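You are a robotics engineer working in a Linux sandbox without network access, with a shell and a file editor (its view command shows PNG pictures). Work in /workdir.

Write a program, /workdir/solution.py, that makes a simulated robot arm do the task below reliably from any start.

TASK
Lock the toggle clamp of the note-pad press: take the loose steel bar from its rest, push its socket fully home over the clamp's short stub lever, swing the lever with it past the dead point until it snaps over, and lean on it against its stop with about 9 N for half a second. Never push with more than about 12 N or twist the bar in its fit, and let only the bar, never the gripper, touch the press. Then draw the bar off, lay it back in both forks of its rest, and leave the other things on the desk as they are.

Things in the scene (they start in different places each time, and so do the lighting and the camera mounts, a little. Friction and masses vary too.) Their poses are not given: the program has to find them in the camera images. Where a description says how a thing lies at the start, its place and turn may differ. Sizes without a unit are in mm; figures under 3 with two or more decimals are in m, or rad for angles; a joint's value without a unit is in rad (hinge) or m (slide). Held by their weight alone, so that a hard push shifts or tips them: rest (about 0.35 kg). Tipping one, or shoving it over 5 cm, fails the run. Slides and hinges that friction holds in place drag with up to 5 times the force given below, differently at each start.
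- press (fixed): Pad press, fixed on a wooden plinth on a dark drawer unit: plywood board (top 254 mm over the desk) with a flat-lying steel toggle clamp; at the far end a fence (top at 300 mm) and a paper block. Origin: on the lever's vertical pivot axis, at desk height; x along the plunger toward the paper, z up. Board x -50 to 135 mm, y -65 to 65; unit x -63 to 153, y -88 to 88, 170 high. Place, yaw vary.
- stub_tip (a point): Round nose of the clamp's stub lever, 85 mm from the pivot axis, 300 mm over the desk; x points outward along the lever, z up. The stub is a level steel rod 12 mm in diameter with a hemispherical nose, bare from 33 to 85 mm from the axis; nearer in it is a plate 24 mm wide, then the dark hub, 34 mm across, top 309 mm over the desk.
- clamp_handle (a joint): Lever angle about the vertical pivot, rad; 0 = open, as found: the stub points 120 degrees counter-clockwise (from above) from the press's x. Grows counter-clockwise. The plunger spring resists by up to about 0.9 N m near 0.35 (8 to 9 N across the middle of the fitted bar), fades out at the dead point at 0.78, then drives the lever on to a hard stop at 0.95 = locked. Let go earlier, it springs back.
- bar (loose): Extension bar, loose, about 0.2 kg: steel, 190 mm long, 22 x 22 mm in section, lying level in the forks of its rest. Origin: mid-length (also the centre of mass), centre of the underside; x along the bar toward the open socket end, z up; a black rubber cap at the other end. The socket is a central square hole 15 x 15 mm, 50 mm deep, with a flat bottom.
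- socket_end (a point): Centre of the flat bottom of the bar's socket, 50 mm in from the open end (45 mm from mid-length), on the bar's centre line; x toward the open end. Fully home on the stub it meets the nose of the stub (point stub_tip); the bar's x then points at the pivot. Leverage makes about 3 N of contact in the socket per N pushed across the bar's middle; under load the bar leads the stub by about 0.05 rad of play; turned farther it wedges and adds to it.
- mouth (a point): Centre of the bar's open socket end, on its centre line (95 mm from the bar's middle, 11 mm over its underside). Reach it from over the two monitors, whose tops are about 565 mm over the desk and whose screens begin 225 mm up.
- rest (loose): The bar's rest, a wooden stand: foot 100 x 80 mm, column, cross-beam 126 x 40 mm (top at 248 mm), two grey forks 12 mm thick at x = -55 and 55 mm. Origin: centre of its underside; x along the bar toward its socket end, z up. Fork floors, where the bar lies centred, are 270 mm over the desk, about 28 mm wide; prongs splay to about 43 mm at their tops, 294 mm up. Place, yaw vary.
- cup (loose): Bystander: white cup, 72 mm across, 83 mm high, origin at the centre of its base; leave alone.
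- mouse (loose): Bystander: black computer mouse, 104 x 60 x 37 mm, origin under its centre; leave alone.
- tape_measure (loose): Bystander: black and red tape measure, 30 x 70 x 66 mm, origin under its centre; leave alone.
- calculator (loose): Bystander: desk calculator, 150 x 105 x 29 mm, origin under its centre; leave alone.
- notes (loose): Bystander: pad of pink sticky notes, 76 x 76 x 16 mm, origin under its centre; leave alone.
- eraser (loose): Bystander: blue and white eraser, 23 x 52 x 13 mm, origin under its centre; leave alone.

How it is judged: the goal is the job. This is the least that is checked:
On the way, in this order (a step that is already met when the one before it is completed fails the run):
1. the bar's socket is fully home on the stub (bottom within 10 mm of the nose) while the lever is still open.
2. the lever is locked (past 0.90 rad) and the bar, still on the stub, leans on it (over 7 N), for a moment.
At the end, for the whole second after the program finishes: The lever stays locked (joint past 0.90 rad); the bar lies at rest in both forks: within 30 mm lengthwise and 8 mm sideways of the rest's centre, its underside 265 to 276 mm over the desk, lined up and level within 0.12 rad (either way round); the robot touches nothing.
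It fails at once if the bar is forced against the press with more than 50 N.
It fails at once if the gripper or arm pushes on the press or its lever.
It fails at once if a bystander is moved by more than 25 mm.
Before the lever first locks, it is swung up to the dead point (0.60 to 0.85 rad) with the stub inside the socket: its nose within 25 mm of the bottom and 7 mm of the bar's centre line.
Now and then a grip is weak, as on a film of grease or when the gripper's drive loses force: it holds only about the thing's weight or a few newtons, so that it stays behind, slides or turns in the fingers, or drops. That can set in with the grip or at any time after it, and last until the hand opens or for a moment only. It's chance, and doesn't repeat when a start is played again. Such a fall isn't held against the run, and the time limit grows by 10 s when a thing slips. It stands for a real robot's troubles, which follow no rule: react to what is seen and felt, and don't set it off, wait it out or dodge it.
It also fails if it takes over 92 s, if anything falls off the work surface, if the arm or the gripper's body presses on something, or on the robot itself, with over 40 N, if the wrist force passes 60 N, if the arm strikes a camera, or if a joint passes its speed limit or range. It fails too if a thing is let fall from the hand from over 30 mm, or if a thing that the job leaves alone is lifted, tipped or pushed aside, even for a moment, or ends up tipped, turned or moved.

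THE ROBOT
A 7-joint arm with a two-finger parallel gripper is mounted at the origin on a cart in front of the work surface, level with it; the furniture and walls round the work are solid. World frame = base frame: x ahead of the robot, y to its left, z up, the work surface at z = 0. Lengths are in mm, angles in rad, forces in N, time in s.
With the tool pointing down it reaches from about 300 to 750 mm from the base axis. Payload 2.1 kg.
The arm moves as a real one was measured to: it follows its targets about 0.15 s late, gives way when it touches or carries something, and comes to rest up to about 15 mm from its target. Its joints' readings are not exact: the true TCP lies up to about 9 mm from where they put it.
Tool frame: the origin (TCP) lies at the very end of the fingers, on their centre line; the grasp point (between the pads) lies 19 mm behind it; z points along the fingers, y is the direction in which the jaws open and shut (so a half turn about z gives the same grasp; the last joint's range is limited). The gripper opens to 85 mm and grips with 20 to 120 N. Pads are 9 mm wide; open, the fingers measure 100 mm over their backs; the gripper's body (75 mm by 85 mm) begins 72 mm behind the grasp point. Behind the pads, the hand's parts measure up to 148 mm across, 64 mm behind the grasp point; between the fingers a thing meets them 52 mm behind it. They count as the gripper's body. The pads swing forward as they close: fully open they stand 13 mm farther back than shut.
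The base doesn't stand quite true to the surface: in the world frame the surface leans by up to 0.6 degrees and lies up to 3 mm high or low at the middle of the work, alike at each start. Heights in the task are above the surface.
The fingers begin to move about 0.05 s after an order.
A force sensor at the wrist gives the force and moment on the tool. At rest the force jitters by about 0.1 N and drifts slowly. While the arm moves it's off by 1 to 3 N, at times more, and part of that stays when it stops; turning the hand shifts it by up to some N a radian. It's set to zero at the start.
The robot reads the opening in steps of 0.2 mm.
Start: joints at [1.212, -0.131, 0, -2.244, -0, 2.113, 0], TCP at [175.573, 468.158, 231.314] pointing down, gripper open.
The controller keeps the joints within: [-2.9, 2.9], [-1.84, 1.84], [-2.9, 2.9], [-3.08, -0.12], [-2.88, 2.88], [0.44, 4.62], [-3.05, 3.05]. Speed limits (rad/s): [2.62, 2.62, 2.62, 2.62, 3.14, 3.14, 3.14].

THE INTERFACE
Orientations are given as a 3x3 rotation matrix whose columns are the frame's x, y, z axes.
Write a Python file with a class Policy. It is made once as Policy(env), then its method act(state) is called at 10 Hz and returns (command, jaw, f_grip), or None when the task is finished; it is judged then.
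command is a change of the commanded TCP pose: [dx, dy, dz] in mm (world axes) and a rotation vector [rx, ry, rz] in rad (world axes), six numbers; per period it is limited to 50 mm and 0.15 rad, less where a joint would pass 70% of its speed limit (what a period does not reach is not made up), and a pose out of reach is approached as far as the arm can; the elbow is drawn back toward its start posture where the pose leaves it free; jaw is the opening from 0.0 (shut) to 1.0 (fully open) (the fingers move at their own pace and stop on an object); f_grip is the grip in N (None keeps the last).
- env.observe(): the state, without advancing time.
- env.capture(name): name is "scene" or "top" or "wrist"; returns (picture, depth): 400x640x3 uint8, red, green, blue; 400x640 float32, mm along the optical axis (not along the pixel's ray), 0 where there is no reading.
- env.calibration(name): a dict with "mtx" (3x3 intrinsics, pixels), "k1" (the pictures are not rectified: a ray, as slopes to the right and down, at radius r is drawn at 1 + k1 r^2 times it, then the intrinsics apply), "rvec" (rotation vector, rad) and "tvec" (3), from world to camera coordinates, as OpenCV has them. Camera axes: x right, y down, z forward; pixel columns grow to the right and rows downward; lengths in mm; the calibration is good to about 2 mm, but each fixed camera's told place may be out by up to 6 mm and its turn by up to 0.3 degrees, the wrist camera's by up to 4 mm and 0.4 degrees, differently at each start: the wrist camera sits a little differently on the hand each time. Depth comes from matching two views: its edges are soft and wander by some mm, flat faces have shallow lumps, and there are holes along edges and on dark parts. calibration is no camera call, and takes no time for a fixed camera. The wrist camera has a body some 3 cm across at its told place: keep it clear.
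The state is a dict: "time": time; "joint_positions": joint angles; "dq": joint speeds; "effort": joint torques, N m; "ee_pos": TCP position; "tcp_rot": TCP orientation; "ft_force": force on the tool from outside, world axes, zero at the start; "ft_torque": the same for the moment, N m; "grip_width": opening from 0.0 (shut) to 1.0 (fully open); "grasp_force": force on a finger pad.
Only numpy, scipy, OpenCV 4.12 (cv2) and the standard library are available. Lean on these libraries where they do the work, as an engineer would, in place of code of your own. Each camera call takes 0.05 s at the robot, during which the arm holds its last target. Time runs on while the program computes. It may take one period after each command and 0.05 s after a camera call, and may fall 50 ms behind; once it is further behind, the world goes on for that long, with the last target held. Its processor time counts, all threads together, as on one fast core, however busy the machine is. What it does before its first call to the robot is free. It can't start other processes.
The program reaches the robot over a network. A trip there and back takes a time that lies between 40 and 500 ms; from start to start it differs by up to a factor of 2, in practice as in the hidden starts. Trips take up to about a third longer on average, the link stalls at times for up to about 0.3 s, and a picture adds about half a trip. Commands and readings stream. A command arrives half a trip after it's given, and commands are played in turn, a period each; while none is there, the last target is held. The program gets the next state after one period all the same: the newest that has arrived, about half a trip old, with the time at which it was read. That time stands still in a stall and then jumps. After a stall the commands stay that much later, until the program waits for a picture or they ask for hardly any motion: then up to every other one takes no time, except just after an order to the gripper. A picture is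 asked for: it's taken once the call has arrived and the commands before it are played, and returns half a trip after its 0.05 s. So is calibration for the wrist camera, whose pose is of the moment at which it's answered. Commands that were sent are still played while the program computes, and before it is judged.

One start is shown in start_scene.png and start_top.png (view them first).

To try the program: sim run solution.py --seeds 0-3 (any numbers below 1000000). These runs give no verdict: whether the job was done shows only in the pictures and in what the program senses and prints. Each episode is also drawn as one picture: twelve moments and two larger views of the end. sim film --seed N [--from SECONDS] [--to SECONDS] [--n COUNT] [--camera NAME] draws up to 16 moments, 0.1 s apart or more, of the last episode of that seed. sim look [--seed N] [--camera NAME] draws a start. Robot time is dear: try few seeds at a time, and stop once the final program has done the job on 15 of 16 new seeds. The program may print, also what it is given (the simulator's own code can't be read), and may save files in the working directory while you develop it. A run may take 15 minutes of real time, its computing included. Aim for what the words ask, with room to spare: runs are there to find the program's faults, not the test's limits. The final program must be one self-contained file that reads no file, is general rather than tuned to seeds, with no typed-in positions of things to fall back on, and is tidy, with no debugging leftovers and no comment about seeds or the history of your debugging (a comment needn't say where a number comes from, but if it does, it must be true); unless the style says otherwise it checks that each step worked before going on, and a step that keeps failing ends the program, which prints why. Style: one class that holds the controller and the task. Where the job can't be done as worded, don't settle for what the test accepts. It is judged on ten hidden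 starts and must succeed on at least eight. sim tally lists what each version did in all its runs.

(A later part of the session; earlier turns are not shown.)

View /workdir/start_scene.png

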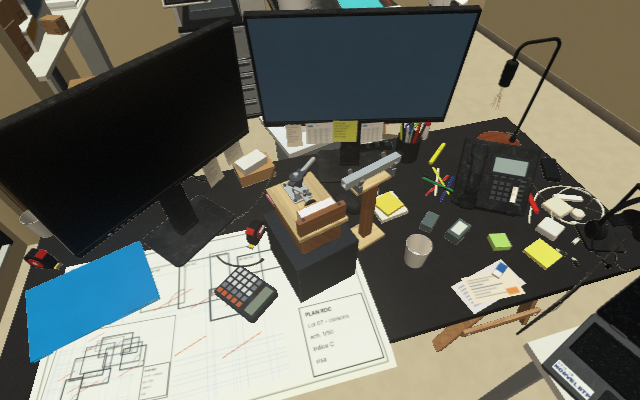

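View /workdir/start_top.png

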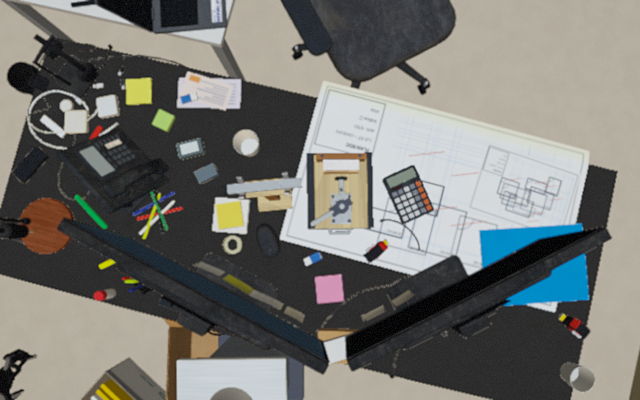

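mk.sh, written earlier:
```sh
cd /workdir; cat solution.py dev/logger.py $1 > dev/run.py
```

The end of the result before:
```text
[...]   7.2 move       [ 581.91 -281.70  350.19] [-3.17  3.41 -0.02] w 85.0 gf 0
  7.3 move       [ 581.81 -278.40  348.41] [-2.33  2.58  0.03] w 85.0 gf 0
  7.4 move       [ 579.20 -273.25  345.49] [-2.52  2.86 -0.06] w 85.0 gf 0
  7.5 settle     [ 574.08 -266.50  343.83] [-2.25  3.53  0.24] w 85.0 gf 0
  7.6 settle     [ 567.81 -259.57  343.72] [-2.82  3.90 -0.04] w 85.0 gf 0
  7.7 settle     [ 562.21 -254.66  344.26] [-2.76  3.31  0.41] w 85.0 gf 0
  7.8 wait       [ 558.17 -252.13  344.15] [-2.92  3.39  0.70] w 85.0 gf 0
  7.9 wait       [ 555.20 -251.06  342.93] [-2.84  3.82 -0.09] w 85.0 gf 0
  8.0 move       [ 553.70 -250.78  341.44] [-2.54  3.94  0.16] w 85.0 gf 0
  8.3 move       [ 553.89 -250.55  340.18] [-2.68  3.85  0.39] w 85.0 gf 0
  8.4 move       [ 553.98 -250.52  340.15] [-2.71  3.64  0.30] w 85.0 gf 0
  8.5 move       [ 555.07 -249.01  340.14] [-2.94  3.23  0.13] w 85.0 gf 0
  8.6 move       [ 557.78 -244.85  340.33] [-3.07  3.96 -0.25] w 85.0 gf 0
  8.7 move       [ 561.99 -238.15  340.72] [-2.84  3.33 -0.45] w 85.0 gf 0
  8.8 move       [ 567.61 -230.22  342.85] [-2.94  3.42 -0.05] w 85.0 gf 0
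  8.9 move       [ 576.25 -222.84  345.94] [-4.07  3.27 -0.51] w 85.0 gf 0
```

```bash
cd /workdir; cat > dev/ed.py <<'E'
s=open('/workdir/solution.py').read()
def rep(a,b,n=1):
    global s
    assert s.count(a)==n,(a,s.count(a))
    s=s.replace(a,b);open('/workdir/solution.py','w').write(s)
def between(a,b,new):
    global s
    i=s.index(a);j=s.index(b,i) if b else len(s);s=s[:i]+new+s[j:];open('/workdir/solution.py','w').write(s)
E
PYTHONPATH=dev python3 - <<'E'
from ed import *
rep("if abs(self.width - 2 * BAR_HALF_WIDTH) < 4:","if 13 < self.width < 25:    # the fingers flex, so the 22 mm bar reads narrower")
rep("rcond=0.1)[0]\n","rcond=0.1)[0]\n        self.wrench_zero[:3] = -self.start[:3, :3] @ self.tool_bias\n")
rep('''its target")
        yield from self.wait(0.2)
''','''its target")
        yield from self.halt()
''')
rep("    def error(self, goal):",'''    def halt(self):
        """Wait until the commands under way are played and the arm stands still."""
        for count in range(10):
            before = self.tool
            yield self.send(np.zeros(6))
            if count and self.fresh and np.abs(twist(self.tool, before) / UNIT).max() < 0.3:
                return

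    def error(self, goal):''')
rep("yield from self.wait(0.2)","yield from self.halt()",3)
rep("yield from self.wait(0.3)","yield from self.halt()",2)
rep("yield from self.wait(0.1)","yield from self.halt()")
rep("yield from self.wait(0.8)","yield from self.wait(0.7)")
rep('''            self.jaw = 0.65
            if np''','''            yield from self.release()
            if np''')
rep('''        self.jaw = 0.65
        yield from self.wait(0.6)''','''        self.jaw = JAW_OPEN / JAW_SPAN
        for _ in range(15):
            if self.width > JAW_OPEN - 3:
                return
            yield self.send(np.zeros(6))
        raise RuntimeError("the fingers do not open")''')
rep('''        bar = self.bar
        yield from self.release()
        yield from self.grip(bar)''','''        yield from self.grip(self.bar)''')
rep("JAW_SPAN, GRIP_FORCE = 85.0, 100.0","JAW_SPAN, JAW_OPEN, GRIP_FORCE = 85.0, 55.0, 100.0")
E
sh dev/mk.sh; sim run dev/run.py --seeds 1; python3 dev/show.py
```

```text
seed 1: ran (62.37 s, 0.06 s of it while the program computed)
  peaks (forces smoothed over 0.04 s; joint_speed as a share of its limit): {'wrist_N': 10.22, 'joint_speed': 0.26}
  printed:
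    log 266295
    15.3 held [ -1.  -10.8] d [0.1 0.1] -0.002 w 17.6 
    16.4 held [ -0.9 -10.8] d [ 0.2 -0. ] 0.001 w 17.6 
    17.9 held [ -1.  -10.8] d [-0.1  0. ] -0.0 w 17.6 
    21.9 held [ -1.  -10.8] d [-0. -0.] -0.0 w 17.6 
    29.9 held [ -1.  -10.8] d [0. 0.] 0.0 w 17.6 
    46.6 held [ -0.9 -10.8] d [0. 0.] -0.003 w 17.6 
    47.5 held [ -1.  -10.8] d [-0.1 -0. ] -0.0 w 17.6 
    49.8 held [ -1.  -10.8] d [ 0. -0.] 0.003 w 17.6 
    55.6 held [ -0.9 -10.8] d [0.1 0. ] 0.0 w 17.6 
    Clamp locked and bar laid back at 61.0 s
seed 1 drawn, picture: /workdir/pics/film_9_1.png
1 run
  0.0 cross_monitors/move                                  n=60 maxF  9.6 Mz 0.12 clr [ 50 128 136]
  6.4 find_stub/settle                                     n= 1 maxF  8.3 Mz 0.11 clr [ 46 129 191]
  6.5 find_stub/settle/halt                                n= 9 maxF  8.4 Mz 0.11 clr [ 43 128 194]
  7.4 find_stub/move                                       n= 6 maxF  1.3 Mz 0.11 clr [ 44 127 189]
  8.2 find_stub/settle                                     n= 3 maxF  1.2 Mz 0.10 clr [ 47 124 162]
  8.5 find_stub/settle/halt                                n= 5 maxF  1.0 Mz 0.11 clr [ 48 123 149]
  9.0 find_bar/move                                        n=15 maxF  1.3 Mz 0.13 clr [ 41 121 149]
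 10.7 find_bar/settle                                      n= 3 maxF  1.1 Mz 0.12 clr [ 35 150 213]
 11.0 find_bar/settle/halt                                 n= 2 maxF  0.8 Mz 0.13 clr [ 34 157 220]
 11.2 take_and_fit/take/grip/move                          n=11 maxF  1.3 Mz 0.13 clr [ 19 136 210]
 12.4 take_and_fit/take/grip/halt                          n= 5 maxF  0.8 Mz 0.13 clr [ 18 123 199]
 12.9 take_and_fit/take/grip/move                          n=10 maxF  0.9 Mz 0.14 clr [  6 118 199]
 14.0 take_and_fit/take/grip/settle                        n= 2 maxF  0.6 Mz 0.12 clr [  3 117 200]
 14.2 take_and_fit/take/grip/settle/halt                   n= 3 maxF  0.8 Mz 0.13 clr [  3 117 200]
 14.5 take_and_fit/take/grip/wait                          n= 7 maxF  1.9 Mz 0.13 clr [  3 117 200]
 15.2 take_and_fit/take/move                               n= 5 maxF  2.8 Mz 0.14 clr [  3 117 200]
 15.8 take_and_fit/take/halt                               n= 4 maxF  2.6 Mz 0.13 clr [  4 115 199]
 16.2 take_and_fit/take/move                               n=11 maxF  3.3 Mz 0.13 clr [  7 115 198]
 17.5 take_and_fit/take/halt                               n= 3 maxF  2.3 Mz 0.13 clr [ 26 121 196]
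 17.8 take_and_fit/move                                    n=18 maxF  2.9 Mz 0.13 clr [ 26  74 107]
 19.7 take_and_fit/settle                                  n=19 maxF  3.2 Mz 0.11 clr [ 12  65 106]
 21.6 take_and_fit/settle/halt                             n= 2 maxF  2.4 Mz 0.11 clr [ 13  70 112]
 21.8 take_and_fit/seat/push_on/settle/halt                n= 2 maxF  2.3 Mz 0.11 clr [ 14  70 112]
 22.1 take_and_fit/seat/push_on                            n=75 maxF  4.4 Mz 0.02 clr [ 14  70 112]
 29.6 take_and_fit/seat/push_on/halt                       n= 2 maxF  4.9 Mz 0.02 clr [ 20 116 163]
 29.8 lock/swing                                           n=144 maxF 10.4 Mz 0.43 clr [16 51 75]
 44.3 lock/unload                                          n=19 maxF  9.6 Mz 0.31 clr [17 53 78]
 46.2 lock/unload/halt                                     n= 3 maxF  1.1 Mz 0.10 clr [18 54 86]
 46.5 draw_off/slide_off                                   n= 4 maxF  0.7 Mz 0.09 clr [17 54 86]
 47.0 draw_off/slide_off/halt                              n= 4 maxF  1.3 Mz 0.07 clr [17 52 82]
 47.4 draw_off/slide_off                                   n=17 maxF  1.1 Mz 0.08 clr [10 29 49]
 49.2 draw_off/slide_off/halt                              n= 4 maxF  0.6 Mz 0.07 clr [ 9 27 44]
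 49.6 put_back/return_to_rest/move                         n=41 maxF  1.7 Mz 0.08 clr [ 9 27 43]
 53.9 put_back/return_to_rest/settle                       n=13 maxF  0.4 Mz 0.04 clr [ 25 125 201]
 55.2 put_back/return_to_rest/settle/halt                  n= 3 maxF  0.4 Mz 0.02 clr [ 25 126 202]
 55.5 put_back/return_to_rest/lay_down/move                n=13 maxF  0.7 Mz 0.03 clr [  9 119 199]
 56.9 put_back/return_to_rest/lay_down/settle              n= 3 maxF  0.4 Mz 0.02 clr [  7 117 199]
 57.2 put_back/return_to_rest/lay_down/settle/halt         n= 2 maxF  0.4 Mz 0.02 clr [  7 116 199]
 57.4 put_back/return_to_rest/lay_down                     n=16 maxF  1.2 Mz 0.02 clr [  4 115 199]
 59.0 put_back/return_to_rest/lay_down/release             n= 4 maxF  2.8 Mz 0.03 clr [  3 115 199]
 59.4 put_back/move                                        n= 9 maxF  2.9 Mz 0.02 clr [  3 116 200]
 60.3 put_back/halt                                        n= 6 maxF  2.8 Mz 0.01 clr [ 30 124 198]
 60.9 end                                                  n= 1 maxF  2.2 Mz 0.00 clr [ 33 127 198]
```

View /workdir/pics/film_9_1.png

```bash
cd /workdir; python3 dev/show.py - 19.5 30 2 | cut -c1-170;python3 dev/show.py - 30 50 2| cut -c1-170
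```

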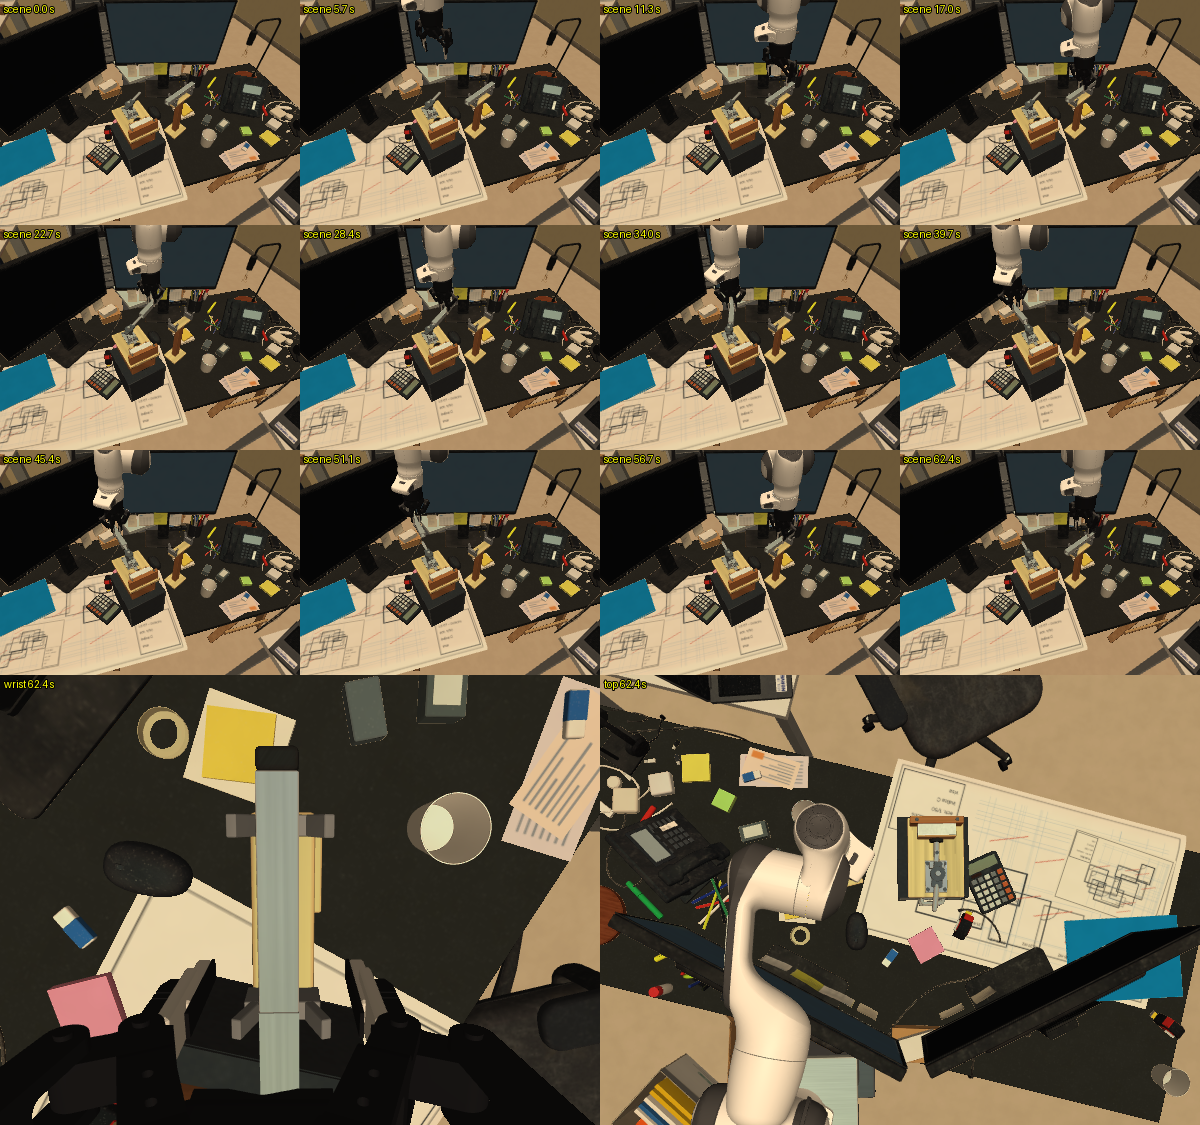

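```text
 19.6 move       a 0.016 g  65.1 m [29.97 -2.66 16.19] r [ 0.17  1.32 -1.10] F [ 0.14  0.35 -1.92] M [ 0.04 -0.19 -0.11] u [ 0.59  0.36 -2.22] w 17.6 gf 102
 19.8 settle     a 0.022 g  65.2 m [29.86 -3.85 -0.19] r [ 0.18  0.91 -1.73] F [ 0.62  0.32 -3.02] M [ 0.03 -0.18 -0.10] u [1.45 1.06 0.94] w 17.6 gf 102
 20.0 settle     a 0.018 g  62.8 m [32.28 -2.94 -1.22] r [ 0.52 -0.02 -1.29] F [-0.23  0.28 -2.52] M [ 0.05 -0.18 -0.10] u [ 0.28  0.85 -0.02] w 17.6 gf 102
 20.2 settle     a 0.012 g  62.0 m [33.04 -1.72 -0.50] r [ 0.61 -0.49 -0.54] F [-0.28  0.35 -2.42] M [ 0.03 -0.16 -0.10] u [0.70 0.52 0.43] w 17.6 gf 102
 20.4 settle     a 0.008 g  61.8 m [33.18 -0.76  0.56] r [ 0.66 -0.68  0.04] F [-0.24  0.76 -2.49] M [ 0.04 -0.13 -0.10] u [ 0.42  0.40 -0.29] w 17.6 gf 102
 20.6 settle     a 0.001 g  59.9 m [35.05  0.62  2.01] r [ 0.85 -0.97  0.76] F [ 0.12  0.31 -2.05] M [ 0.03 -0.15 -0.10] u [-0.39 -0.27 -0.36] w 17.6 gf 102
 20.8 settle     a -0.007 g  58.1 m [36.88  2.15  0.35] r [ 0.77 -0.86  1.58] F [ 0.14  0.16 -2.03] M [ 0.03 -0.16 -0.10] u [-0.76 -0.45  0.45] w 17.6 gf 102
 21.0 settle     a -0.011 g  57.2 m [37.82  2.88 -0.66] r [ 0.71 -0.79  1.97] F [-0.10  0.47 -2.48] M [ 0.04 -0.15 -0.10] u [-0.89 -0.59  0.43] w 17.6 gf 102
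 21.2 settle     a -0.013 g  56.6 m [38.42  3.24  0.43] r [ 0.83 -0.96  2.15] F [ 0.14  0.49 -2.62] M [ 0.04 -0.15 -0.10] u [-1.04 -0.66 -0.00] w 17.6 gf 102
 21.4 settle     a -0.010 g  57.5 m [37.51  2.35  0.21] r [ 0.57 -0.65  1.48] F [-0.02  0.35 -2.30] M [ 0.03 -0.16 -0.10] u [-0.58 -0.49  0.15] w 17.6 gf 102
 21.6 halt       a -0.005 g  59.2 m [35.83  0.96 -0.29] r [ 0.12 -0.09  0.54] F [-0.13  0.72 -2.24] M [ 0.04 -0.16 -0.09] u [0.00 0.00 0.00] w 17.6 gf 102
 21.8 halt       a -0.003 g  59.9 m [35.11  0.44 -0.42] r [-0.06  0.19  0.18] F [-0.29  0.68 -2.19] M [ 0.06 -0.17 -0.11] u [0.00 0.00 0.00] w 17.6 gf 102
 22.1 push_on    a -0.003 g  59.9 m [35.12  0.39 -0.41] r [-0.06  0.19  0.15] F [0.00 0.00 0.00] M [0.00 0.00 0.00] u [ 1.00 -0.42  0.21] w 17.6 gf 102
 22.3 push_on    a -0.003 g  59.9 m [35.15  0.37 -0.35] r [-0.06  0.18  0.14] F [0.01 0.01 0.02] M [-0.00  0.00  0.01] u [ 1.00 -0.14  0.05] w 17.6 gf 102
 22.5 push_on    a -0.003 g  59.4 m [35.58  0.55  0.34] r [-0.03  0.04  0.25] F [-0.03 -0.23  0.15] M [-0.01  0.00 -0.01] u [ 1.00 -0.21 -0.27] w 17.6 gf 102
 22.7 push_on    a -0.001 g  58.6 m [36.45  0.12  1.04] r [-0.08 -0.14  0.01] F [-0.04 -0.12  0.04] M [0.00 0.01 0.00] u [ 1.00 -0.04 -0.33] w 17.6 gf 102
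 22.9 push_on    a 0.004 g  56.8 m [38.20 -1.11  0.77] r [-0.10 -0.15 -0.80] F [-0.00  0.28  0.21] M [-0.02  0.01  0.00] u [ 1.00  0.21 -0.08] w 17.6 gf 102
 23.1 push_on    a 0.003 g  54.7 m [40.33 -1.17 -0.11] r [-0.13 -0.13 -0.94] F [-0.55 -0.12 -0.12] M [-0.02 -0.00 -0.00] u [1.00 0.01 0.15] w 17.6 gf 102
 23.3 push_on    a -0.001 g  52.3 m [42.69 -0.56 -0.09] r [-0.07 -0.24 -0.68] F [-0.09  0.14  0.19] M [0.00 0.00 0.02] u [ 1.00 -0.16  0.04] w 17.6 gf 102
 23.5 push_on    a -0.001 g  50.1 m [44.88 -0.77  0.34] r [-0.07 -0.25 -0.90] F [-0.12 -0.08 -0.09] M [-0.00  0.01 -0.00] u [ 1.00 -0.06 -0.10] w 17.6 gf 102
 23.7 push_on    a 0.000 g  48.1 m [46.86 -1.25  0.30] r [-0.17 -0.13 -1.28] F [-0.04  0.23 -0.26] M [0.00 0.01 0.00] u [ 1.00 -0.02 -0.00] w 17.6 gf 102
 23.9 push_on    a 0.001 g  46.1 m [48.93 -1.27 -0.12] r [-0.21 -0.05 -1.27] F [ 0.11 -0.01 -0.15] M [0.00 0.01 0.00] u [ 1.00 -0.02  0.12] w 17.6 gf 102
 24.1 push_on    a 0.002 g  43.9 m [51.06 -0.80 -0.04] r [-0.13 -0.06 -0.71] F [ 0.09 -0.56 -0.25] M [-0.00 -0.00 -0.01] u [ 1.53  0.03 -0.03] w 17.6 gf 102
 24.3 push_on    a 0.003 g  41.8 m [53.22 -0.50  0.27] r [-0.05 -0.08 -0.30] F [-0.00 -0.07  0.14] M [-0.01  0.01 -0.01] u [ 1.50  0.03 -0.13] w 17.6 gf 102
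 24.5 push_on    a 0.003 g  38.9 m [56.10 -0.45  0.26] r [-0.01 -0.10 -0.22] F [ 0.02  0.25 -0.29] M [0.00 0.01 0.01] u [ 1.51  0.06 -0.02] w 17.6 gf 102
 24.7 push_on    a 0.003 g  35.9 m [59.15 -0.43 -0.16] r [-0.05 -0.04 -0.22] F [-0.38  0.20 -0.12] M [-0.01  0.00 -0.00] u [1.39 0.03 0.12] w 17.6 gf 102
 24.9 push_on    a 0.003 g  32.8 m [62.19 -0.38 -0.13] r [-0.07 -0.02 -0.22] F [ 0.19  0.12 -0.23] M [-0.00 -0.01 -0.00] u [ 1.56  0.02 -0.01] w 17.6 gf 102
 25.1 push_on    a 0.002 g  29.9 m [65.14 -0.38  0.20] r [-0.04 -0.03 -0.24] F [ 0.17  0.41 -0.06] M [ 0.00  0.01 -0.00] u [ 1.55  0.01 -0.11] w 17.6 gf 102
 25.3 push_on    a 0.003 g  26.8 m [68.21 -0.42  0.14] r [-0.03 -0.03 -0.27] F [-0.10  0.21  0.10] M [-0.01  0.01 -0.00] u [1.47 0.02 0.00] w 17.6 gf 102
 25.5 push_on    a 0.002 g  23.7 m [71.25 -0.36 -0.16] r [-0.04  0.00 -0.23] F [ 0.00 -0.09 -0.42] M [-0.01  0.01 -0.01] u [ 1.50 -0.00  0.11] w 17.6 gf 102
 25.7 push_on    a 0.002 g  20.7 m [74.30 -0.31 -0.04] r [-0.02 -0.01 -0.21] F [ 0.17  0.50 -0.28] M [-0.00  0.00  0.01] u [ 1.55 -0.01 -0.06] w 17.6 gf 102
 25.9 push_on    a 0.002 g  17.7 m [77.30 -0.36  0.17] r [-0.01 -0.01 -0.25] F [-0.35  0.08 -0.24] M [-0.02 -0.00 -0.01] u [ 1.39  0.01 -0.06] w 17.6 gf 102
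 26.1 push_on    a 0.002 g  14.7 m [80.28 -0.37 -0.03] r [-0.01  0.02 -0.25] F [ 0.33  0.07 -0.32] M [-0.00 -0.00  0.00] u [1.60 0.01 0.07] w 17.6 gf 102
 26.3 push_on    a 0.002 g  11.8 m [83.23 -0.30 -0.13] r [-0.00  0.02 -0.21] F [ 0.27 -0.02 -0.28] M [-0.00  0.01  0.01] u [ 1.58 -0.01 -0.03] w 17.6 gf 102
 26.5 push_on    a 0.002 g   8.7 m [86.31 -0.36  0.09] r [ 0.01  0.01 -0.26] F [ 0.03 -0.10 -0.60] M [-0.01  0.01  0.00] u [ 1.51  0.02 -0.08] w 17.6 gf 102
 26.7 push_on    a 0.002 g   5.7 m [89.28 -0.27  0.06] r [ 0.02  0.02 -0.20] F [-0.08 -0.26  0.05] M [-0.01 -0.01 -0.00] u [ 1.48 -0.02  0.00] w 17.6 gf 102
 26.9 push_on    a 0.002 g   2.7 m [92.31 -0.30 -0.14] r [ 0.02  0.04 -0.23] F [-0.13 -0.08  0.18] M [-0.01  0.01  0.01] u [1.00 0.00 0.08] w 17.6 gf 102
 27.1 push_on    a 0.001 g   0.1 m [94.86 -0.18 -0.12] r [ 0.01  0.06 -0.14] F [ 0.23 -0.15 -0.14] M [-0.01  0.00  0.01] u [ 1.00 -0.02  0.03] w 17.6 gf 102
 27.3 push_on    a 0.002 g  -0.0 m [95.04 -0.21 -0.39] r [-0.19  0.41 -0.14] F [-1.22 -0.05 -0.28] M [0.03 0.41 0.01] u [ 1.00  0.02 -0.08] w 17.6 gf 102
 27.5 push_on    a 0.003 g  -0.2 m [95.21 -0.27 -0.55] r [-0.31  0.60 -0.17] F [-2.55 -0.06 -0.11] M [0.05 0.75 0.00] u [ 0.74  0.05 -0.02] w 17.6 gf 102
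 27.7 push_on    a 0.003 g  -0.3 m [95.30 -0.32 -0.55] r [-0.32  0.61 -0.22] F [-3.22  0.26 -0.03] M [0.11 0.96 0.01] u [0.54 0.13 0.00] w 17.6 gf 102
 27.9 push_on    a 0.004 g  -0.3 m [95.30 -0.36 -0.55] r [-0.32  0.61 -0.25] F [-3.49  0.46 -0.03] M [0.18 1.03 0.01] u [ 0.45  0.15 -0.00] w 17.6 gf 102
 28.1 push_on    a 0.004 g  -0.3 m [95.34 -0.37 -0.54] r [-0.32  0.60 -0.25] F [-3.72  0.63  0.11] M [0.20 1.12 0.02] u [0.38 0.16 0.03] w 17.6 gf 102
 28.3 push_on    a 0.004 g  -0.3 m [95.34 -0.41 -0.53] r [-0.32  0.61 -0.29] F [-3.86  0.73 -0.05] M [0.21 1.15 0.02] u [ 0.34  0.19 -0.02] w 17.6 gf 102
 28.5 push_on    a 0.004 g  -0.4 m [95.36 -0.42 -0.57] r [-0.32  0.61 -0.29] F [-3.92  0.66 -0.04] M [0.21 1.17 0.02] u [0.32 0.17 0.01] w 17.6 gf 102
 28.7 push_on    a 0.004 g  -0.4 m [95.38 -0.46 -0.53] r [-0.32  0.61 -0.32] F [-3.86  0.67 -0.13] M [0.22 1.18 0.01] u [ 0.34  0.21 -0.00] w 17.6 gf 102
 28.9 push_on    a 0.004 g  -0.4 m [95.35 -0.44 -0.58] r [-0.33  0.61 -0.31] F [-3.99  0.77 -0.07] M [0.22 1.18 0.02] u [0.30 0.20 0.03] w 17.6 gf 102
 29.1 push_on    a 0.004 g  -0.4 m [95.37 -0.42 -0.49] r [-0.32  0.60 -0.29] F [-4.00  0.70 -0.12] M [0.23 1.19 0.01] u [ 0.30  0.17 -0.03] w 17.6 gf 102
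 29.3 push_on    a 0.004 g  -0.4 m [95.37 -0.46 -0.55] r [-0.32  0.61 -0.32] F [-3.96  0.73 -0.10] M [0.23 1.18 0.02] u [ 0.31  0.18 -0.03] w 17.6 gf 102
 29.5 push_on    a 0.004 g  -0.4 m [95.40 -0.41 -0.48] r [-0.31  0.59 -0.29] F [-4.32  0.55 -0.05] M [0.17 1.27 0.01] u [ 0.21  0.19 -0.01] w 17.6 gf 102
 29.7 halt       a 0.004 g  -0.4 m [95.42 -0.38 -0.48] r [-0.31  0.58 -0.26] F [-4.89  0.23 -0.13] M [0.07 1.45 0.01] u [0.00 0.00 0.00] w 17.6 gf 102
 30.0 swing      a 0.004 g  -0.5 m [95.48 -0.38 -0.42] r [-0.30  0.56 -0.26] F [-4.98  0.23  0.08] M [ 0.06  1.47 -0.00] u [-0.99 -2.20  0.00] w 17.6 gf 102
 30.2 swing      a 0.006 g  -0.7 m [95.65  0.14 -0.53] r [-0.20  0.58  0.38] F [-7.49  0.03  0.58] M [-0.06  2.09  0.01] u [-1.62 -2.20  0.02] w 17.6 gf 102
 30.4 swing      a 0.025 g  -0.6 m [95.55  0.71 -0.81] r [0.14 0.62 1.64] F [-5.03  1.69 -0.05] M [0.27 1.43 0.04] u [-1.01 -2.20  0.00] w 17.6 gf 102
 30.6 swing      a 0.045 g  -0.6 m [95.43  1.23 -0.48] r [ 0.90 -0.04  2.92] F [-3.04  1.92 -0.34] M [ 0.46  0.89 -0.06] u [-0.51 -2.20  0.00] w 17.6 gf 102
 30.8 swing      a 0.074 g  -0.5 m [95.47  2.92 -0.13] r [ 1.30 -0.55  3.07] F [-1.44  1.87 -0.66] M [ 0.66  0.58 -0.08] u [-0.11 -2.20 -0.04] w 17.6 gf 101
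 31.0 swing      a 0.100 g  -0.6 m [95.52  3.31 -0.12] r [ 1.15 -0.72  3.49] F [-1.87  2.24 -1.03] M [ 0.68  0.68 -0.17] u [-0.22 -2.20 -0.13] w 17.6 gf 101
 31.2 swing      a 0.125 g  -0.7 m [95.60  3.64 -0.15] r [ 1.07 -0.78  3.84] F [-3.12  2.50 -0.34] M [ 0.72  0.88 -0.24] u [-0.53 -2.20  0.00] w 17.6 gf 102
 31.4 swing      a 0.150 g  -0.7 m [95.64  3.80 -0.20] r [ 1.04 -0.80  4.00] F [-2.71  2.66  0.30] M [ 0.83  0.90 -0.30] u [-0.43 -2.20  0.00] w 17.6 gf 102
 31.6 swing      a 0.175 g  -0.8 m [95.68  3.89 -0.24] r [ 0.96 -0.84  4.10] F [-3.08  2.88  0.07] M [ 0.93  0.91 -0.34] u [-0.52 -2.20  0.00] w 17.6 gf 102
 31.8 swing      a 0.198 g  -0.8 m [95.69  4.00 -0.23] r [ 0.90 -0.87  4.22] F [-3.12  3.14 -0.06] M [ 1.06  0.89 -0.36] u [-0.53 -2.20  0.00] w 17.6 gf 102
 32.0 swing      a 0.223 g  -0.8 m [95.73  4.00 -0.30] r [ 0.84 -0.89  4.22] F [-2.66  3.93  0.07] M [ 1.22  0.83 -0.36] u [-0.42 -2.20  0.00] w 17.6 gf 102
 32.2 swing      a 0.247 g  -0.8 m [95.75  4.01 -0.41] r [ 0.75 -0.80  4.22] F [-2.13  4.25  0.00] M [ 1.39  0.63 -0.37] u [-0.28 -2.20  0.00] w 17.6 gf 102
 32.4 swing      a 0.272 g  -0.9 m [95.78  3.95 -0.55] r [ 0.65 -0.62  4.16] F [-1.83  5.63 -0.02] M [ 1.58  0.46 -0.36] u [-0.21 -2.20  0.00] w 17.6 gf 102
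 32.6 swing      a 0.297 g  -0.9 m [95.77  3.94 -0.74] r [ 0.55 -0.43  4.14] F [-1.02  5.61 -0.15] M [ 1.74  0.34 -0.36] u [-0.00 -2.20  0.00] w 17.6 gf 102
 32.8 swing      a 0.322 g  -0.9 m [95.82  3.87 -0.85] r [ 0.47 -0.27  4.07] F [-1.01  6.80 -0.24] M [ 1.90  0.26 -0.36] u [-0.00 -2.20  0.00] w 17.6 gf 102
 33.0 swing      a 0.348 g  -0.9 m [95.81  3.78 -0.97] r [ 0.41 -0.16  3.98] F [-1.25  6.62  0.20] M [ 2.05  0.18 -0.36] u [-0.06 -2.20  0.00] w 17.6 gf 102
 33.2 swing      a 0.375 g  -0.9 m [95.86  3.62 -0.93] r [ 0.38 -0.15  3.82] F [-0.23  7.25 -0.08] M [ 2.21  0.04 -0.31] u [-0.00 -2.20  0.00] w 17.6 gf 102
 33.4 swing      a 0.402 g  -0.9 m [95.86  3.50 -1.00] r [ 0.34 -0.14  3.69] F [ 0.05  7.74 -0.71] M [ 2.32 -0.06 -0.30] u [ 0.01 -2.20 -0.05] w 17.6 gf 102
 33.6 swing      a 0.431 g  -0.9 m [95.88  3.33 -1.01] r [ 0.31 -0.14  3.51] F [ 0.15  7.99 -0.14] M [ 2.41 -0.17 -0.26] u [ 0.04 -2.20  0.00] w 17.6 gf 102
 33.8 swing      a 0.461 g  -0.9 m [95.89  3.19 -1.00] r [ 0.26 -0.13  3.36] F [ 0.74  8.64 -0.56] M [ 2.47 -0.28 -0.19] u [ 0.18 -1.89 -0.02] w 17.6 gf 102
 34.0 swing      a 0.488 g  -1.0 m [95.92  3.07 -0.96] r [ 0.21 -0.13  3.23] F [ 1.43  8.09 -0.32] M [ 2.49 -0.30 -0.15] u [ 0.36 -2.20  0.00] w 17.6 gf 102
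 34.2 swing      a 0.518 g  -1.0 m [95.94  2.86 -0.97] r [ 0.11 -0.12  3.01] F [0.86 8.05 0.11] M [ 2.49 -0.29 -0.09] u [ 0.21 -2.20  0.00] w 17.6 gf 102
 34.4 swing      a 0.553 g  -0.9 m [95.87  2.67 -0.95] r [ 0.13 -0.11  2.81] F [ 1.46  8.12 -0.21] M [ 2.47 -0.60 -0.03] u [ 0.36 -2.20  0.00] w 17.6 gf 102
 34.6 swing      a 0.588 g  -0.7 m [95.63  2.54 -1.04] r [ 0.11 -0.07  2.67] F [2.35 7.93 0.25] M [ 2.40 -0.72  0.01] u [ 0.59 -2.20  0.00] w 17.6 gf 102
 34.8 swing      a 0.623 g  -0.2 m [95.21  2.43 -1.01] r [ 0.05 -0.01  2.56] F [ 1.95  7.69 -0.14] M [ 2.32 -0.61  0.06] u [ 0.49 -2.20  0.00] w 17.6 gf 102
 35.0 swing      a 0.660 g   0.5 m [94.50  2.35 -1.14] r [0.00 0.09 2.47] F [1.49 6.58 0.17] M [ 2.20 -0.53  0.12] u [ 0.37 -2.20  0.00] w 17.6 gf 102
 35.2 swing      a 0.699 g   1.4 m [93.57  2.18 -1.21] r [-0.02  0.19  2.30] F [ 1.16  6.77 -0.11] M [ 2.09 -0.39  0.18] u [ 0.29 -2.20  0.00] w 17.6 gf 102
 35.4 swing      a 0.741 g   2.7 m [92.28  1.79 -1.29] r [-0.10  0.33  1.89] F [ 0.81  6.33 -0.24] M [ 1.81 -0.25  0.19] u [ 0.20 -2.20  0.00] w 17.6 gf 102
 35.6 swing      a 0.802 g   5.2 m [89.83 -0.67 -1.47] r [-0.56  0.64 -0.70] F [0.66 2.61 0.05] M [ 0.97 -0.19  0.14] u [ 0.16 -2.20  0.00] w 17.6 gf 102
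 35.8 swing      a 0.882 g   9.5 m [85.35 -5.21 -1.75] r [-1.28  1.15 -5.48] F [ 1.68 -0.80  0.25] M [-0.08 -0.53  0.29] u [ 0.42 -1.30  0.00] w 17.6 gf 102
 36.0 swing      a 0.906 g  11.1 m [83.81 -3.95 -1.74] r [-0.85  1.18 -4.16] F [-0.30  0.84  0.03] M [ 0.42 -0.12  0.12] u [-0.00 -1.30  0.00] w 17.6 gf 102
 36.2 swing      a 0.928 g  12.7 m [82.22 -3.26 -1.82] r [-0.48  1.22 -3.43] F [ 0.12  1.64 -0.18] M [ 0.62 -0.16  0.17] u [ 0.03 -1.30  0.00] w 17.6 gf 102
 36.4 swing      a 0.946 g  13.5 m [81.48 -2.54 -1.52] r [-0.27  1.05 -2.67] F [ 0.68  1.87 -0.26] M [ 0.79 -0.15  0.21] u [ 0.17 -1.30  0.00] w 17.6 gf 102
 36.6 swing      a 0.962 g  13.8 m [81.22 -1.63 -1.02] r [-0.07  0.76 -1.71] F [ 0.19  2.96 -0.50] M [ 1.01 -0.15  0.19] u [ 0.05 -1.30 -0.00] w 17.6 gf 102
 36.8 swing      a 0.973 g  13.8 m [81.17 -0.47 -0.49] r [ 0.35  0.34 -0.50] F [ 0.11  3.37 -0.84] M [ 1.16 -0.13  0.20] u [ 0.03 -1.30 -0.09] w 17.6 gf 102
 37.0 swing      a 0.985 g  13.8 m [81.21  0.73  0.08] r [ 0.59 -0.02  0.77] F [ 0.23  3.57 -0.19] M [ 1.26 -0.13  0.22] u [ 0.06 -1.30  0.00] w 17.6 gf 102
 37.2 swing      a 0.996 g  13.7 m [81.23  1.93  0.49] r [ 0.67 -0.26  2.04] F [ 0.51  3.94 -0.88] M [ 1.29 -0.13  0.21] u [ 0.13 -1.26 -0.09] w 17.6 gf 102
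 37.4 swing      a 1.006 g  13.7 m [81.21  3.09  0.94] r [ 0.75 -0.50  3.25] F [ 0.33  4.38 -0.54] M [ 1.26 -0.11  0.23] u [ 0.08 -1.15 -0.01] w 17.6 gf 102
 37.6 swing      a 1.015 g  13.7 m [81.22  4.19  1.35] r [ 0.80 -0.73  4.42] F [ 0.32  3.84 -0.65] M [ 1.21 -0.12  0.18] u [ 0.08 -1.29 -0.04] w 17.6 gf 102
 37.8 swing      a 1.022 g  13.6 m [81.22  5.22  1.32] r [ 0.88 -0.85  5.50] F [ 0.10  3.79 -0.12] M [ 1.23 -0.07  0.01] u [ 0.02 -1.30  0.00] w 17.6 gf 102
 38.0 swing      a 1.027 g  13.7 m [81.15  6.00  1.13] r [ 0.96 -0.93  6.33] F [-0.04  4.09 -0.00] M [ 1.31 -0.06 -0.16] u [-0.00 -1.23  0.00] w 17.6 gf 102
 38.2 swing      a 1.032 g  13.7 m [81.07  6.60  0.97] r [ 0.88 -0.90  6.95] F [0.55 4.85 0.41] M [ 1.54 -0.17 -0.29] u [ 0.14 -1.04  0.00] w 17.6 gf 102
 38.4 swing      a 1.036 g  13.7 m [81.00  6.94  0.77] r [ 0.76 -0.83  7.31] F [1.16 5.65 1.02] M [ 1.88 -0.33 -0.38] u [ 0.29 -0.84  0.13] w 17.6 gf 102
 38.6 swing      a 1.039 g  13.7 m [81.04  7.09  0.55] r [ 0.57 -0.67  7.47] F [-0.32  7.36  1.66] M [ 2.32  0.01 -0.40] u [-0.00 -0.41  0.29] w 17.6 gf 102
 38.8 swing      a 1.041 g  13.6 m [81.10  7.19  0.43] r [ 0.30 -0.47  7.57] F [-1.26  8.58  2.07] M [ 2.65  0.28 -0.41] u [-0.06 -0.10  0.39] w 17.6 gf 102
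 39.0 swing      a 1.042 g  13.6 m [81.16  7.13  0.49] r [ 0.17 -0.41  7.51] F [-2.07  9.45  2.00] M [ 2.88  0.46 -0.41] u [-0.27  0.11  0.38] w 17.6 gf 102
 39.2 swing      a 1.043 g  13.5 m [81.21  7.15  0.55] r [ 0.10 -0.38  7.53] F [-2.45  9.84  1.75] M [ 2.96  0.57 -0.43] u [-0.36  0.21  0.31] w 17.6 gf 102
 39.4 swing      a 1.043 g  13.5 m [81.24  7.18  0.56] r [ 0.08 -0.35  7.57] F [-2.44  9.81  1.34] M [ 2.97  0.56 -0.43] u [-0.36  0.20  0.21] w 17.6 gf 102
 39.6 swing      a 1.042 g  13.5 m [81.24  6.75  0.61] r [ 0.03 -0.21  7.11] F [-1.98  9.75  1.00] M [ 2.91  0.48 -0.30] u [-0.24  0.19  0.13] w 17.6 gf 102
 39.8 swing      a 1.039 g  13.6 m [81.24  6.24  0.51] r [-0.05  0.02  6.57] F [-2.11  9.83  0.59] M [ 2.88  0.43 -0.17] u [-0.28  0.21  0.02] w 17.6 gf 102
 40.0 swing      a 1.038 g  13.6 m [81.21  5.85  0.46] r [-0.07  0.09  6.16] F [-2.18  9.60  0.39] M [ 2.89  0.36 -0.09] u [-0.29  0.15  0.00] w 17.6 gf 102
 40.2 swing      a 1.037 g  13.6 m [81.20  5.58  0.44] r [-0.09  0.10  5.88] F [-2.04  9.86  0.85] M [ 2.94  0.29 -0.04] u [-0.26  0.21  0.09] w 17.6 gf 102
 40.4 swing      a 1.037 g  13.6 m [81.22  5.45  0.48] r [-0.10  0.11  5.74] F [-1.87  9.89  0.85] M [ 2.99  0.25 -0.00] u [-0.22  0.22  0.09] w 17.6 gf 102
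 40.6 swing      a 1.036 g  13.7 m [81.17  5.30  0.44] r [-0.11  0.13  5.58] F [-1.67  9.98  0.96] M [2.99 0.24 0.04] u [-0.17  0.24  0.12] w 17.6 gf 102
 40.8 swing      a 1.036 g  13.7 m [81.16  5.17  0.43] r [-0.11  0.15  5.44] F [-1.54 10.12  1.09] M [3.02 0.21 0.06] u [-0.13  0.28  0.15] w 17.6 gf 102
 41.0 swing      a 1.035 g  13.7 m [81.15  5.07  0.45] r [-0.12  0.16  5.34] F [-1.28 10.20  1.03] M [3.01 0.21 0.08] u [-0.07  0.30  0.13] w 17.6 gf 102
 41.2 swing      a 1.034 g  13.7 m [81.17  5.00  0.46] r [-0.12  0.18  5.26] F [-1.27  9.79  1.00] M [2.99 0.19 0.09] u [-0.07  0.20  0.13] w 17.6 gf 102
 41.4 swing      a 1.035 g  13.8 m [81.11  4.88  0.43] r [-0.13  0.19  5.14] F [-1.27 10.01  1.06] M [2.99 0.18 0.10] u [-0.07  0.25  0.14] w 17.6 gf 102
 41.6 swing      a 1.034 g  13.7 m [81.14  4.89  0.45] r [-0.13  0.19  5.15] F [-1.40 10.03  1.05] M [2.99 0.20 0.12] u [-0.10  0.26  0.14] w 17.6 gf 102
 41.8 swing      a 1.034 g  13.7 m [81.14  4.89  0.49] r [-0.12  0.20  5.15] F [-1.42 10.03  1.18] M [2.98 0.20 0.12] u [-0.11  0.26  0.17] w 17.6 gf 102
 42.0 swing      a 1.034 g  13.7 m [81.16  4.86  0.53] r [-0.13  0.19  5.12] F [-1.32  9.99  1.13] M [2.99 0.19 0.13] u [-0.08  0.25  0.16] w 17.6 gf 102
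 42.2 swing      a 1.034 g  13.8 m [81.12  4.84  0.56] r [-0.13  0.20  5.10] F [-1.20  9.94  0.80] M [2.99 0.16 0.13] u [-0.05  0.23  0.07] w 17.6 gf 102
 42.4 swing      a 1.034 g  13.7 m [81.14  4.84  0.63] r [-0.14  0.18  5.10] F [-1.11  9.93  0.47] M [2.97 0.13 0.13] u [-0.03  0.23  0.00] w 17.6 gf 102
 42.6 swing      a 1.034 g  13.7 m [81.16  4.83  0.73] r [-0.15  0.18  5.09] F [-1.14  9.86  0.32] M [2.95 0.12 0.11] u [-0.03  0.22  0.00] w 17.6 gf 102
 42.8 swing      a 1.034 g  13.7 m [81.14  4.86  0.68] r [-0.14  0.18  5.12] F [-0.98  9.71  0.01] M [2.94 0.12 0.12] u [0.00 0.18 0.00] w 17.6 gf 102
 43.0 swing      a 1.034 g  13.7 m [81.14  4.83  0.77] r [-0.16  0.17  5.09] F [-1.09  9.76 -0.07] M [2.95 0.12 0.12] u [-0.02  0.19  0.00] w 17.6 gf 102
 43.2 swing      a 1.034 g  13.7 m [81.16  4.86  0.75] r [-0.15  0.17  5.12] F [-1.07  9.89 -0.18] M [2.94 0.11 0.12] u [-0.02  0.22  0.00] w 17.6 gf 102
 43.4 swing      a 1.034 g  13.7 m [81.14  4.83  0.83] r [-0.16  0.17  5.08] F [-1.05  9.79 -0.19] M [2.95 0.11 0.11] u [-0.01  0.20  0.00] w 17.6 gf 102
 43.6 swing      a 1.034 g  13.7 m [81.13  4.87  0.85] r [-0.16  0.17  5.13] F [-0.85  9.81 -0.45] M [2.92 0.09 0.12] u [0.00 0.20 0.00] w 17.6 gf 102
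 43.8 swing      a 1.034 g  13.7 m [81.16  4.87  0.90] r [-0.16  0.15  5.13] F [-0.72  9.71 -0.65] M [2.91 0.08 0.11] u [ 0.00  0.18 -0.04] w 17.6 gf 102
 44.0 swing      a 1.034 g  13.7 m [81.15  4.84  0.94] r [-0.17  0.15  5.10] F [-0.70  9.63 -0.63] M [2.92 0.07 0.11] u [ 0.00  0.16 -0.03] w 17.6 gf 102
 44.2 swing      a 1.034 g  13.7 m [81.17  4.87  0.93] r [-0.16  0.15  5.13] F [-0.82  9.66 -0.71] M [2.88 0.09 0.11] u [ 0.00  0.17 -0.05] w 17.6 gf 102
 44.4 unload     a 1.033 g  13.7 m [81.14  4.87  0.92] r [-0.14  0.15  5.13] F [-0.96  9.30 -0.85] M [2.82 0.14 0.10] u [ 0.00  2.50 -0.09] w 17.6 gf 102
 44.6 unload     a 1.027 g  13.8 m [81.14  4.38  1.06] r [-0.14  0.21  4.61] F [-1.24  7.66 -1.42] M [2.38 0.33 0.25] u [-0.06  2.30 -0.23] w 17.6 gf 102
 44.8 unload     a 1.014 g  13.8 m [81.14  3.19  1.30] r [-0.31  0.34  3.36] F [-0.83  5.73 -0.86] M [1.83 0.35 0.31] u [ 0.00  1.72 -0.09] w 17.6 gf 102
 45.0 unload     a 0.999 g  13.9 m [81.08  2.15  1.91] r [-0.58  0.31  2.27] F [-0.17  4.00 -1.28] M [1.38 0.07 0.22] u [ 0.00  1.20 -0.20] w 17.6 gf 102
 45.2 unload     a 0.990 g  14.1 m [80.89  1.35  1.84] r [-0.73  0.35  1.42] F [-0.15  3.56 -1.00] M [ 1.23 -0.06  0.20] u [ 0.00  1.07 -0.13] w 17.6 gf 102
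 45.4 unload     a 0.984 g  14.3 m [80.74  0.86  1.79] r [-0.77  0.36  0.91] F [ 0.82  3.17 -0.90] M [ 1.05 -0.17  0.19] u [ 0.20  0.95 -0.10] w 17.6 gf 102
 45.6 unload     a 0.978 g  14.3 m [80.66  0.41  1.80] r [-0.63  0.25  0.43] F [ 0.42  2.03 -1.00] M [ 0.82 -0.11  0.16] u [ 0.11  0.70 -0.12] w 17.6 gf 102
 45.8 unload     a 0.973 g  14.4 m [80.55  0.01  1.80] r [-0.51  0.17  0.01] F [-0.01  1.24 -0.99] M [ 0.65 -0.04  0.14] u [ 0.00  0.70 -0.12] w 17.6 gf 102
 46.0 unload     a 0.969 g  14.5 m [80.51 -0.30  1.80] r [-0.40  0.10 -0.31] F [-0.31  0.86 -0.86] M [ 0.51 -0.01  0.11] u [ 0.00  0.70 -0.09] w 17.6 gf 102
 46.2 halt       a 0.965 g  14.5 m [80.45 -0.60  1.79] r [-0.31  0.03 -0.64] F [-0.30  0.43 -0.98] M [ 0.39 -0.01  0.09] u [0.00 0.00 0.00] w 17.6 gf 102
 46.4 halt       a 0.961 g  14.6 m [80.36 -0.92  1.73] r [-0.22 -0.01 -0.96] F [-0.22  0.47 -0.66] M [ 0.32 -0.05  0.09] u [0.00 0.00 0.00] w 17.6 gf 102
 46.7 slide_off  a 0.960 g  14.6 m [80.38 -1.02  1.46] r [-0.21  0.26 -1.07] F [-0.04  0.21 -0.63] M [ 0.33 -0.05  0.09] u [-1.35 -0.07  0.01] w 17.6 gf 102
 46.9 slide_off  a 0.958 g  15.4 m [79.61 -0.75  1.41] r [-0.17  0.31 -0.79] F [-0.12 -0.07 -0.52] M [ 0.14 -0.05  0.07] u [-1.15 -0.31 -0.00] w 17.6 gf 102
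 47.1 halt       a 0.954 g  18.3 m [76.72 -0.57  1.45] r [-0.08  0.45 -0.60] F [ 0.01  0.06 -0.98] M [ 0.15 -0.05  0.07] u [0.00 0.00 0.00] w 17.6 gf 102
 47.3 halt       a 0.954 g  20.8 m [74.21 -0.78  1.45] r [-0.01  0.58 -0.82] F [-0.29 -0.29 -1.18] M [ 0.12 -0.02  0.06] u [0.00 0.00 0.00] w 17.6 gf 101
 47.6 slide_off  a 0.954 g  21.0 m [73.97 -0.72  1.38] r [ 0.01  0.61 -0.75] F [-0.10 -0.37 -1.08] M [ 0.12 -0.03  0.06] u [-2.50 -0.15 -0.87] w 17.6 gf 102
 47.8 slide_off  a 0.952 g  23.1 m [71.86 -0.75  1.11] r [ 0.09  0.74 -0.79] F [ 0.25 -0.13 -0.11] M [ 0.14 -0.08  0.07] u [-2.50 -0.22 -0.33] w 17.6 gf 102
 48.0 slide_off  a 0.953 g  29.4 m [65.63 -1.06  1.02] r [ 0.16  0.80 -1.12] F [0.28 0.02 0.28] M [ 0.14 -0.05  0.08] u [-2.50 -0.13 -0.46] w 17.6 gf 102
 48.2 slide_off  a 0.955 g  34.7 m [60.30 -0.55  0.74] r [ 0.03  0.32 -0.58] F [ 0.05 -0.30 -0.06] M [ 0.14 -0.04  0.08] u [-2.50  0.00 -0.03] w 17.6 gf 102
 48.4 slide_off  a 0.956 g  40.1 m [54.90  0.19  0.19] r [-0.01  0.02  0.20] F [-0.26 -0.04 -0.11] M [ 0.14 -0.03  0.07] u [-2.50 -0.04  0.13] w 17.6 gf 102
 48.6 slide_off  a 0.955 g  45.2 m [49.83  0.68  0.47] r [ 0.02 -0.09  0.71] F [-0.49 -0.26 -0.16] M [ 0.14 -0.03  0.08] u [-2.50 -0.11 -0.10] w 17.6 gf 102
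 48.8 slide_off  a 0.955 g  50.2 m [44.79  0.68  0.66] r [ 0.07 -0.08  0.72] F [ 0.00 -0.25  0.31] M [ 0.15 -0.04  0.06] u [-2.50 -0.08 -0.05] w 17.6 gf 102
 49.0 slide_off  a 0.955 g  55.1 m [39.88  0.57  0.37] r [ 0.13 -0.05  0.60] F [ 0.15 -0.65  0.15] M [ 0.15 -0.03  0.07] u [-1.72 -0.07  0.07] w 17.6 gf 102
 49.2 halt       a 0.955 g  59.8 m [35.19  0.50  0.33] r [ 0.17 -0.06  0.53] F [ 0.07  0.07 -0.22] M [ 0.14 -0.02  0.07] u [0.00 0.00 0.00] w 17.6 gf 102
 49.4 halt       a 0.953 g  62.6 m [32.35  0.72  0.83] r [ 0.12 -0.20  0.75] F [-0.12 -0.35 -0.44] M [ 0.14 -0.00  0.07] u [0.00 0.00 0.00] w 17.6 gf 102
 49.6 move       a 0.952 g  63.0 m [ 163.77 -267.69   17.56] r [  0.43  -0.48 124.85] F [ 0.48 -0.25 -0.03] M [0.07 0.12 0.07] u [-0.00 -0.00  1.52] w 17.6 gf 102
 50.0 move       a 0.952 g  63.0 m [ 163.79 -267.73   17.57] r [  0.43  -0.49 124.85] F [ 0.38 -0.29 -0.15] M [0.07 0.13 0.06] u [-0.01 -0.01  5.44] w 17.6 gf 102
```

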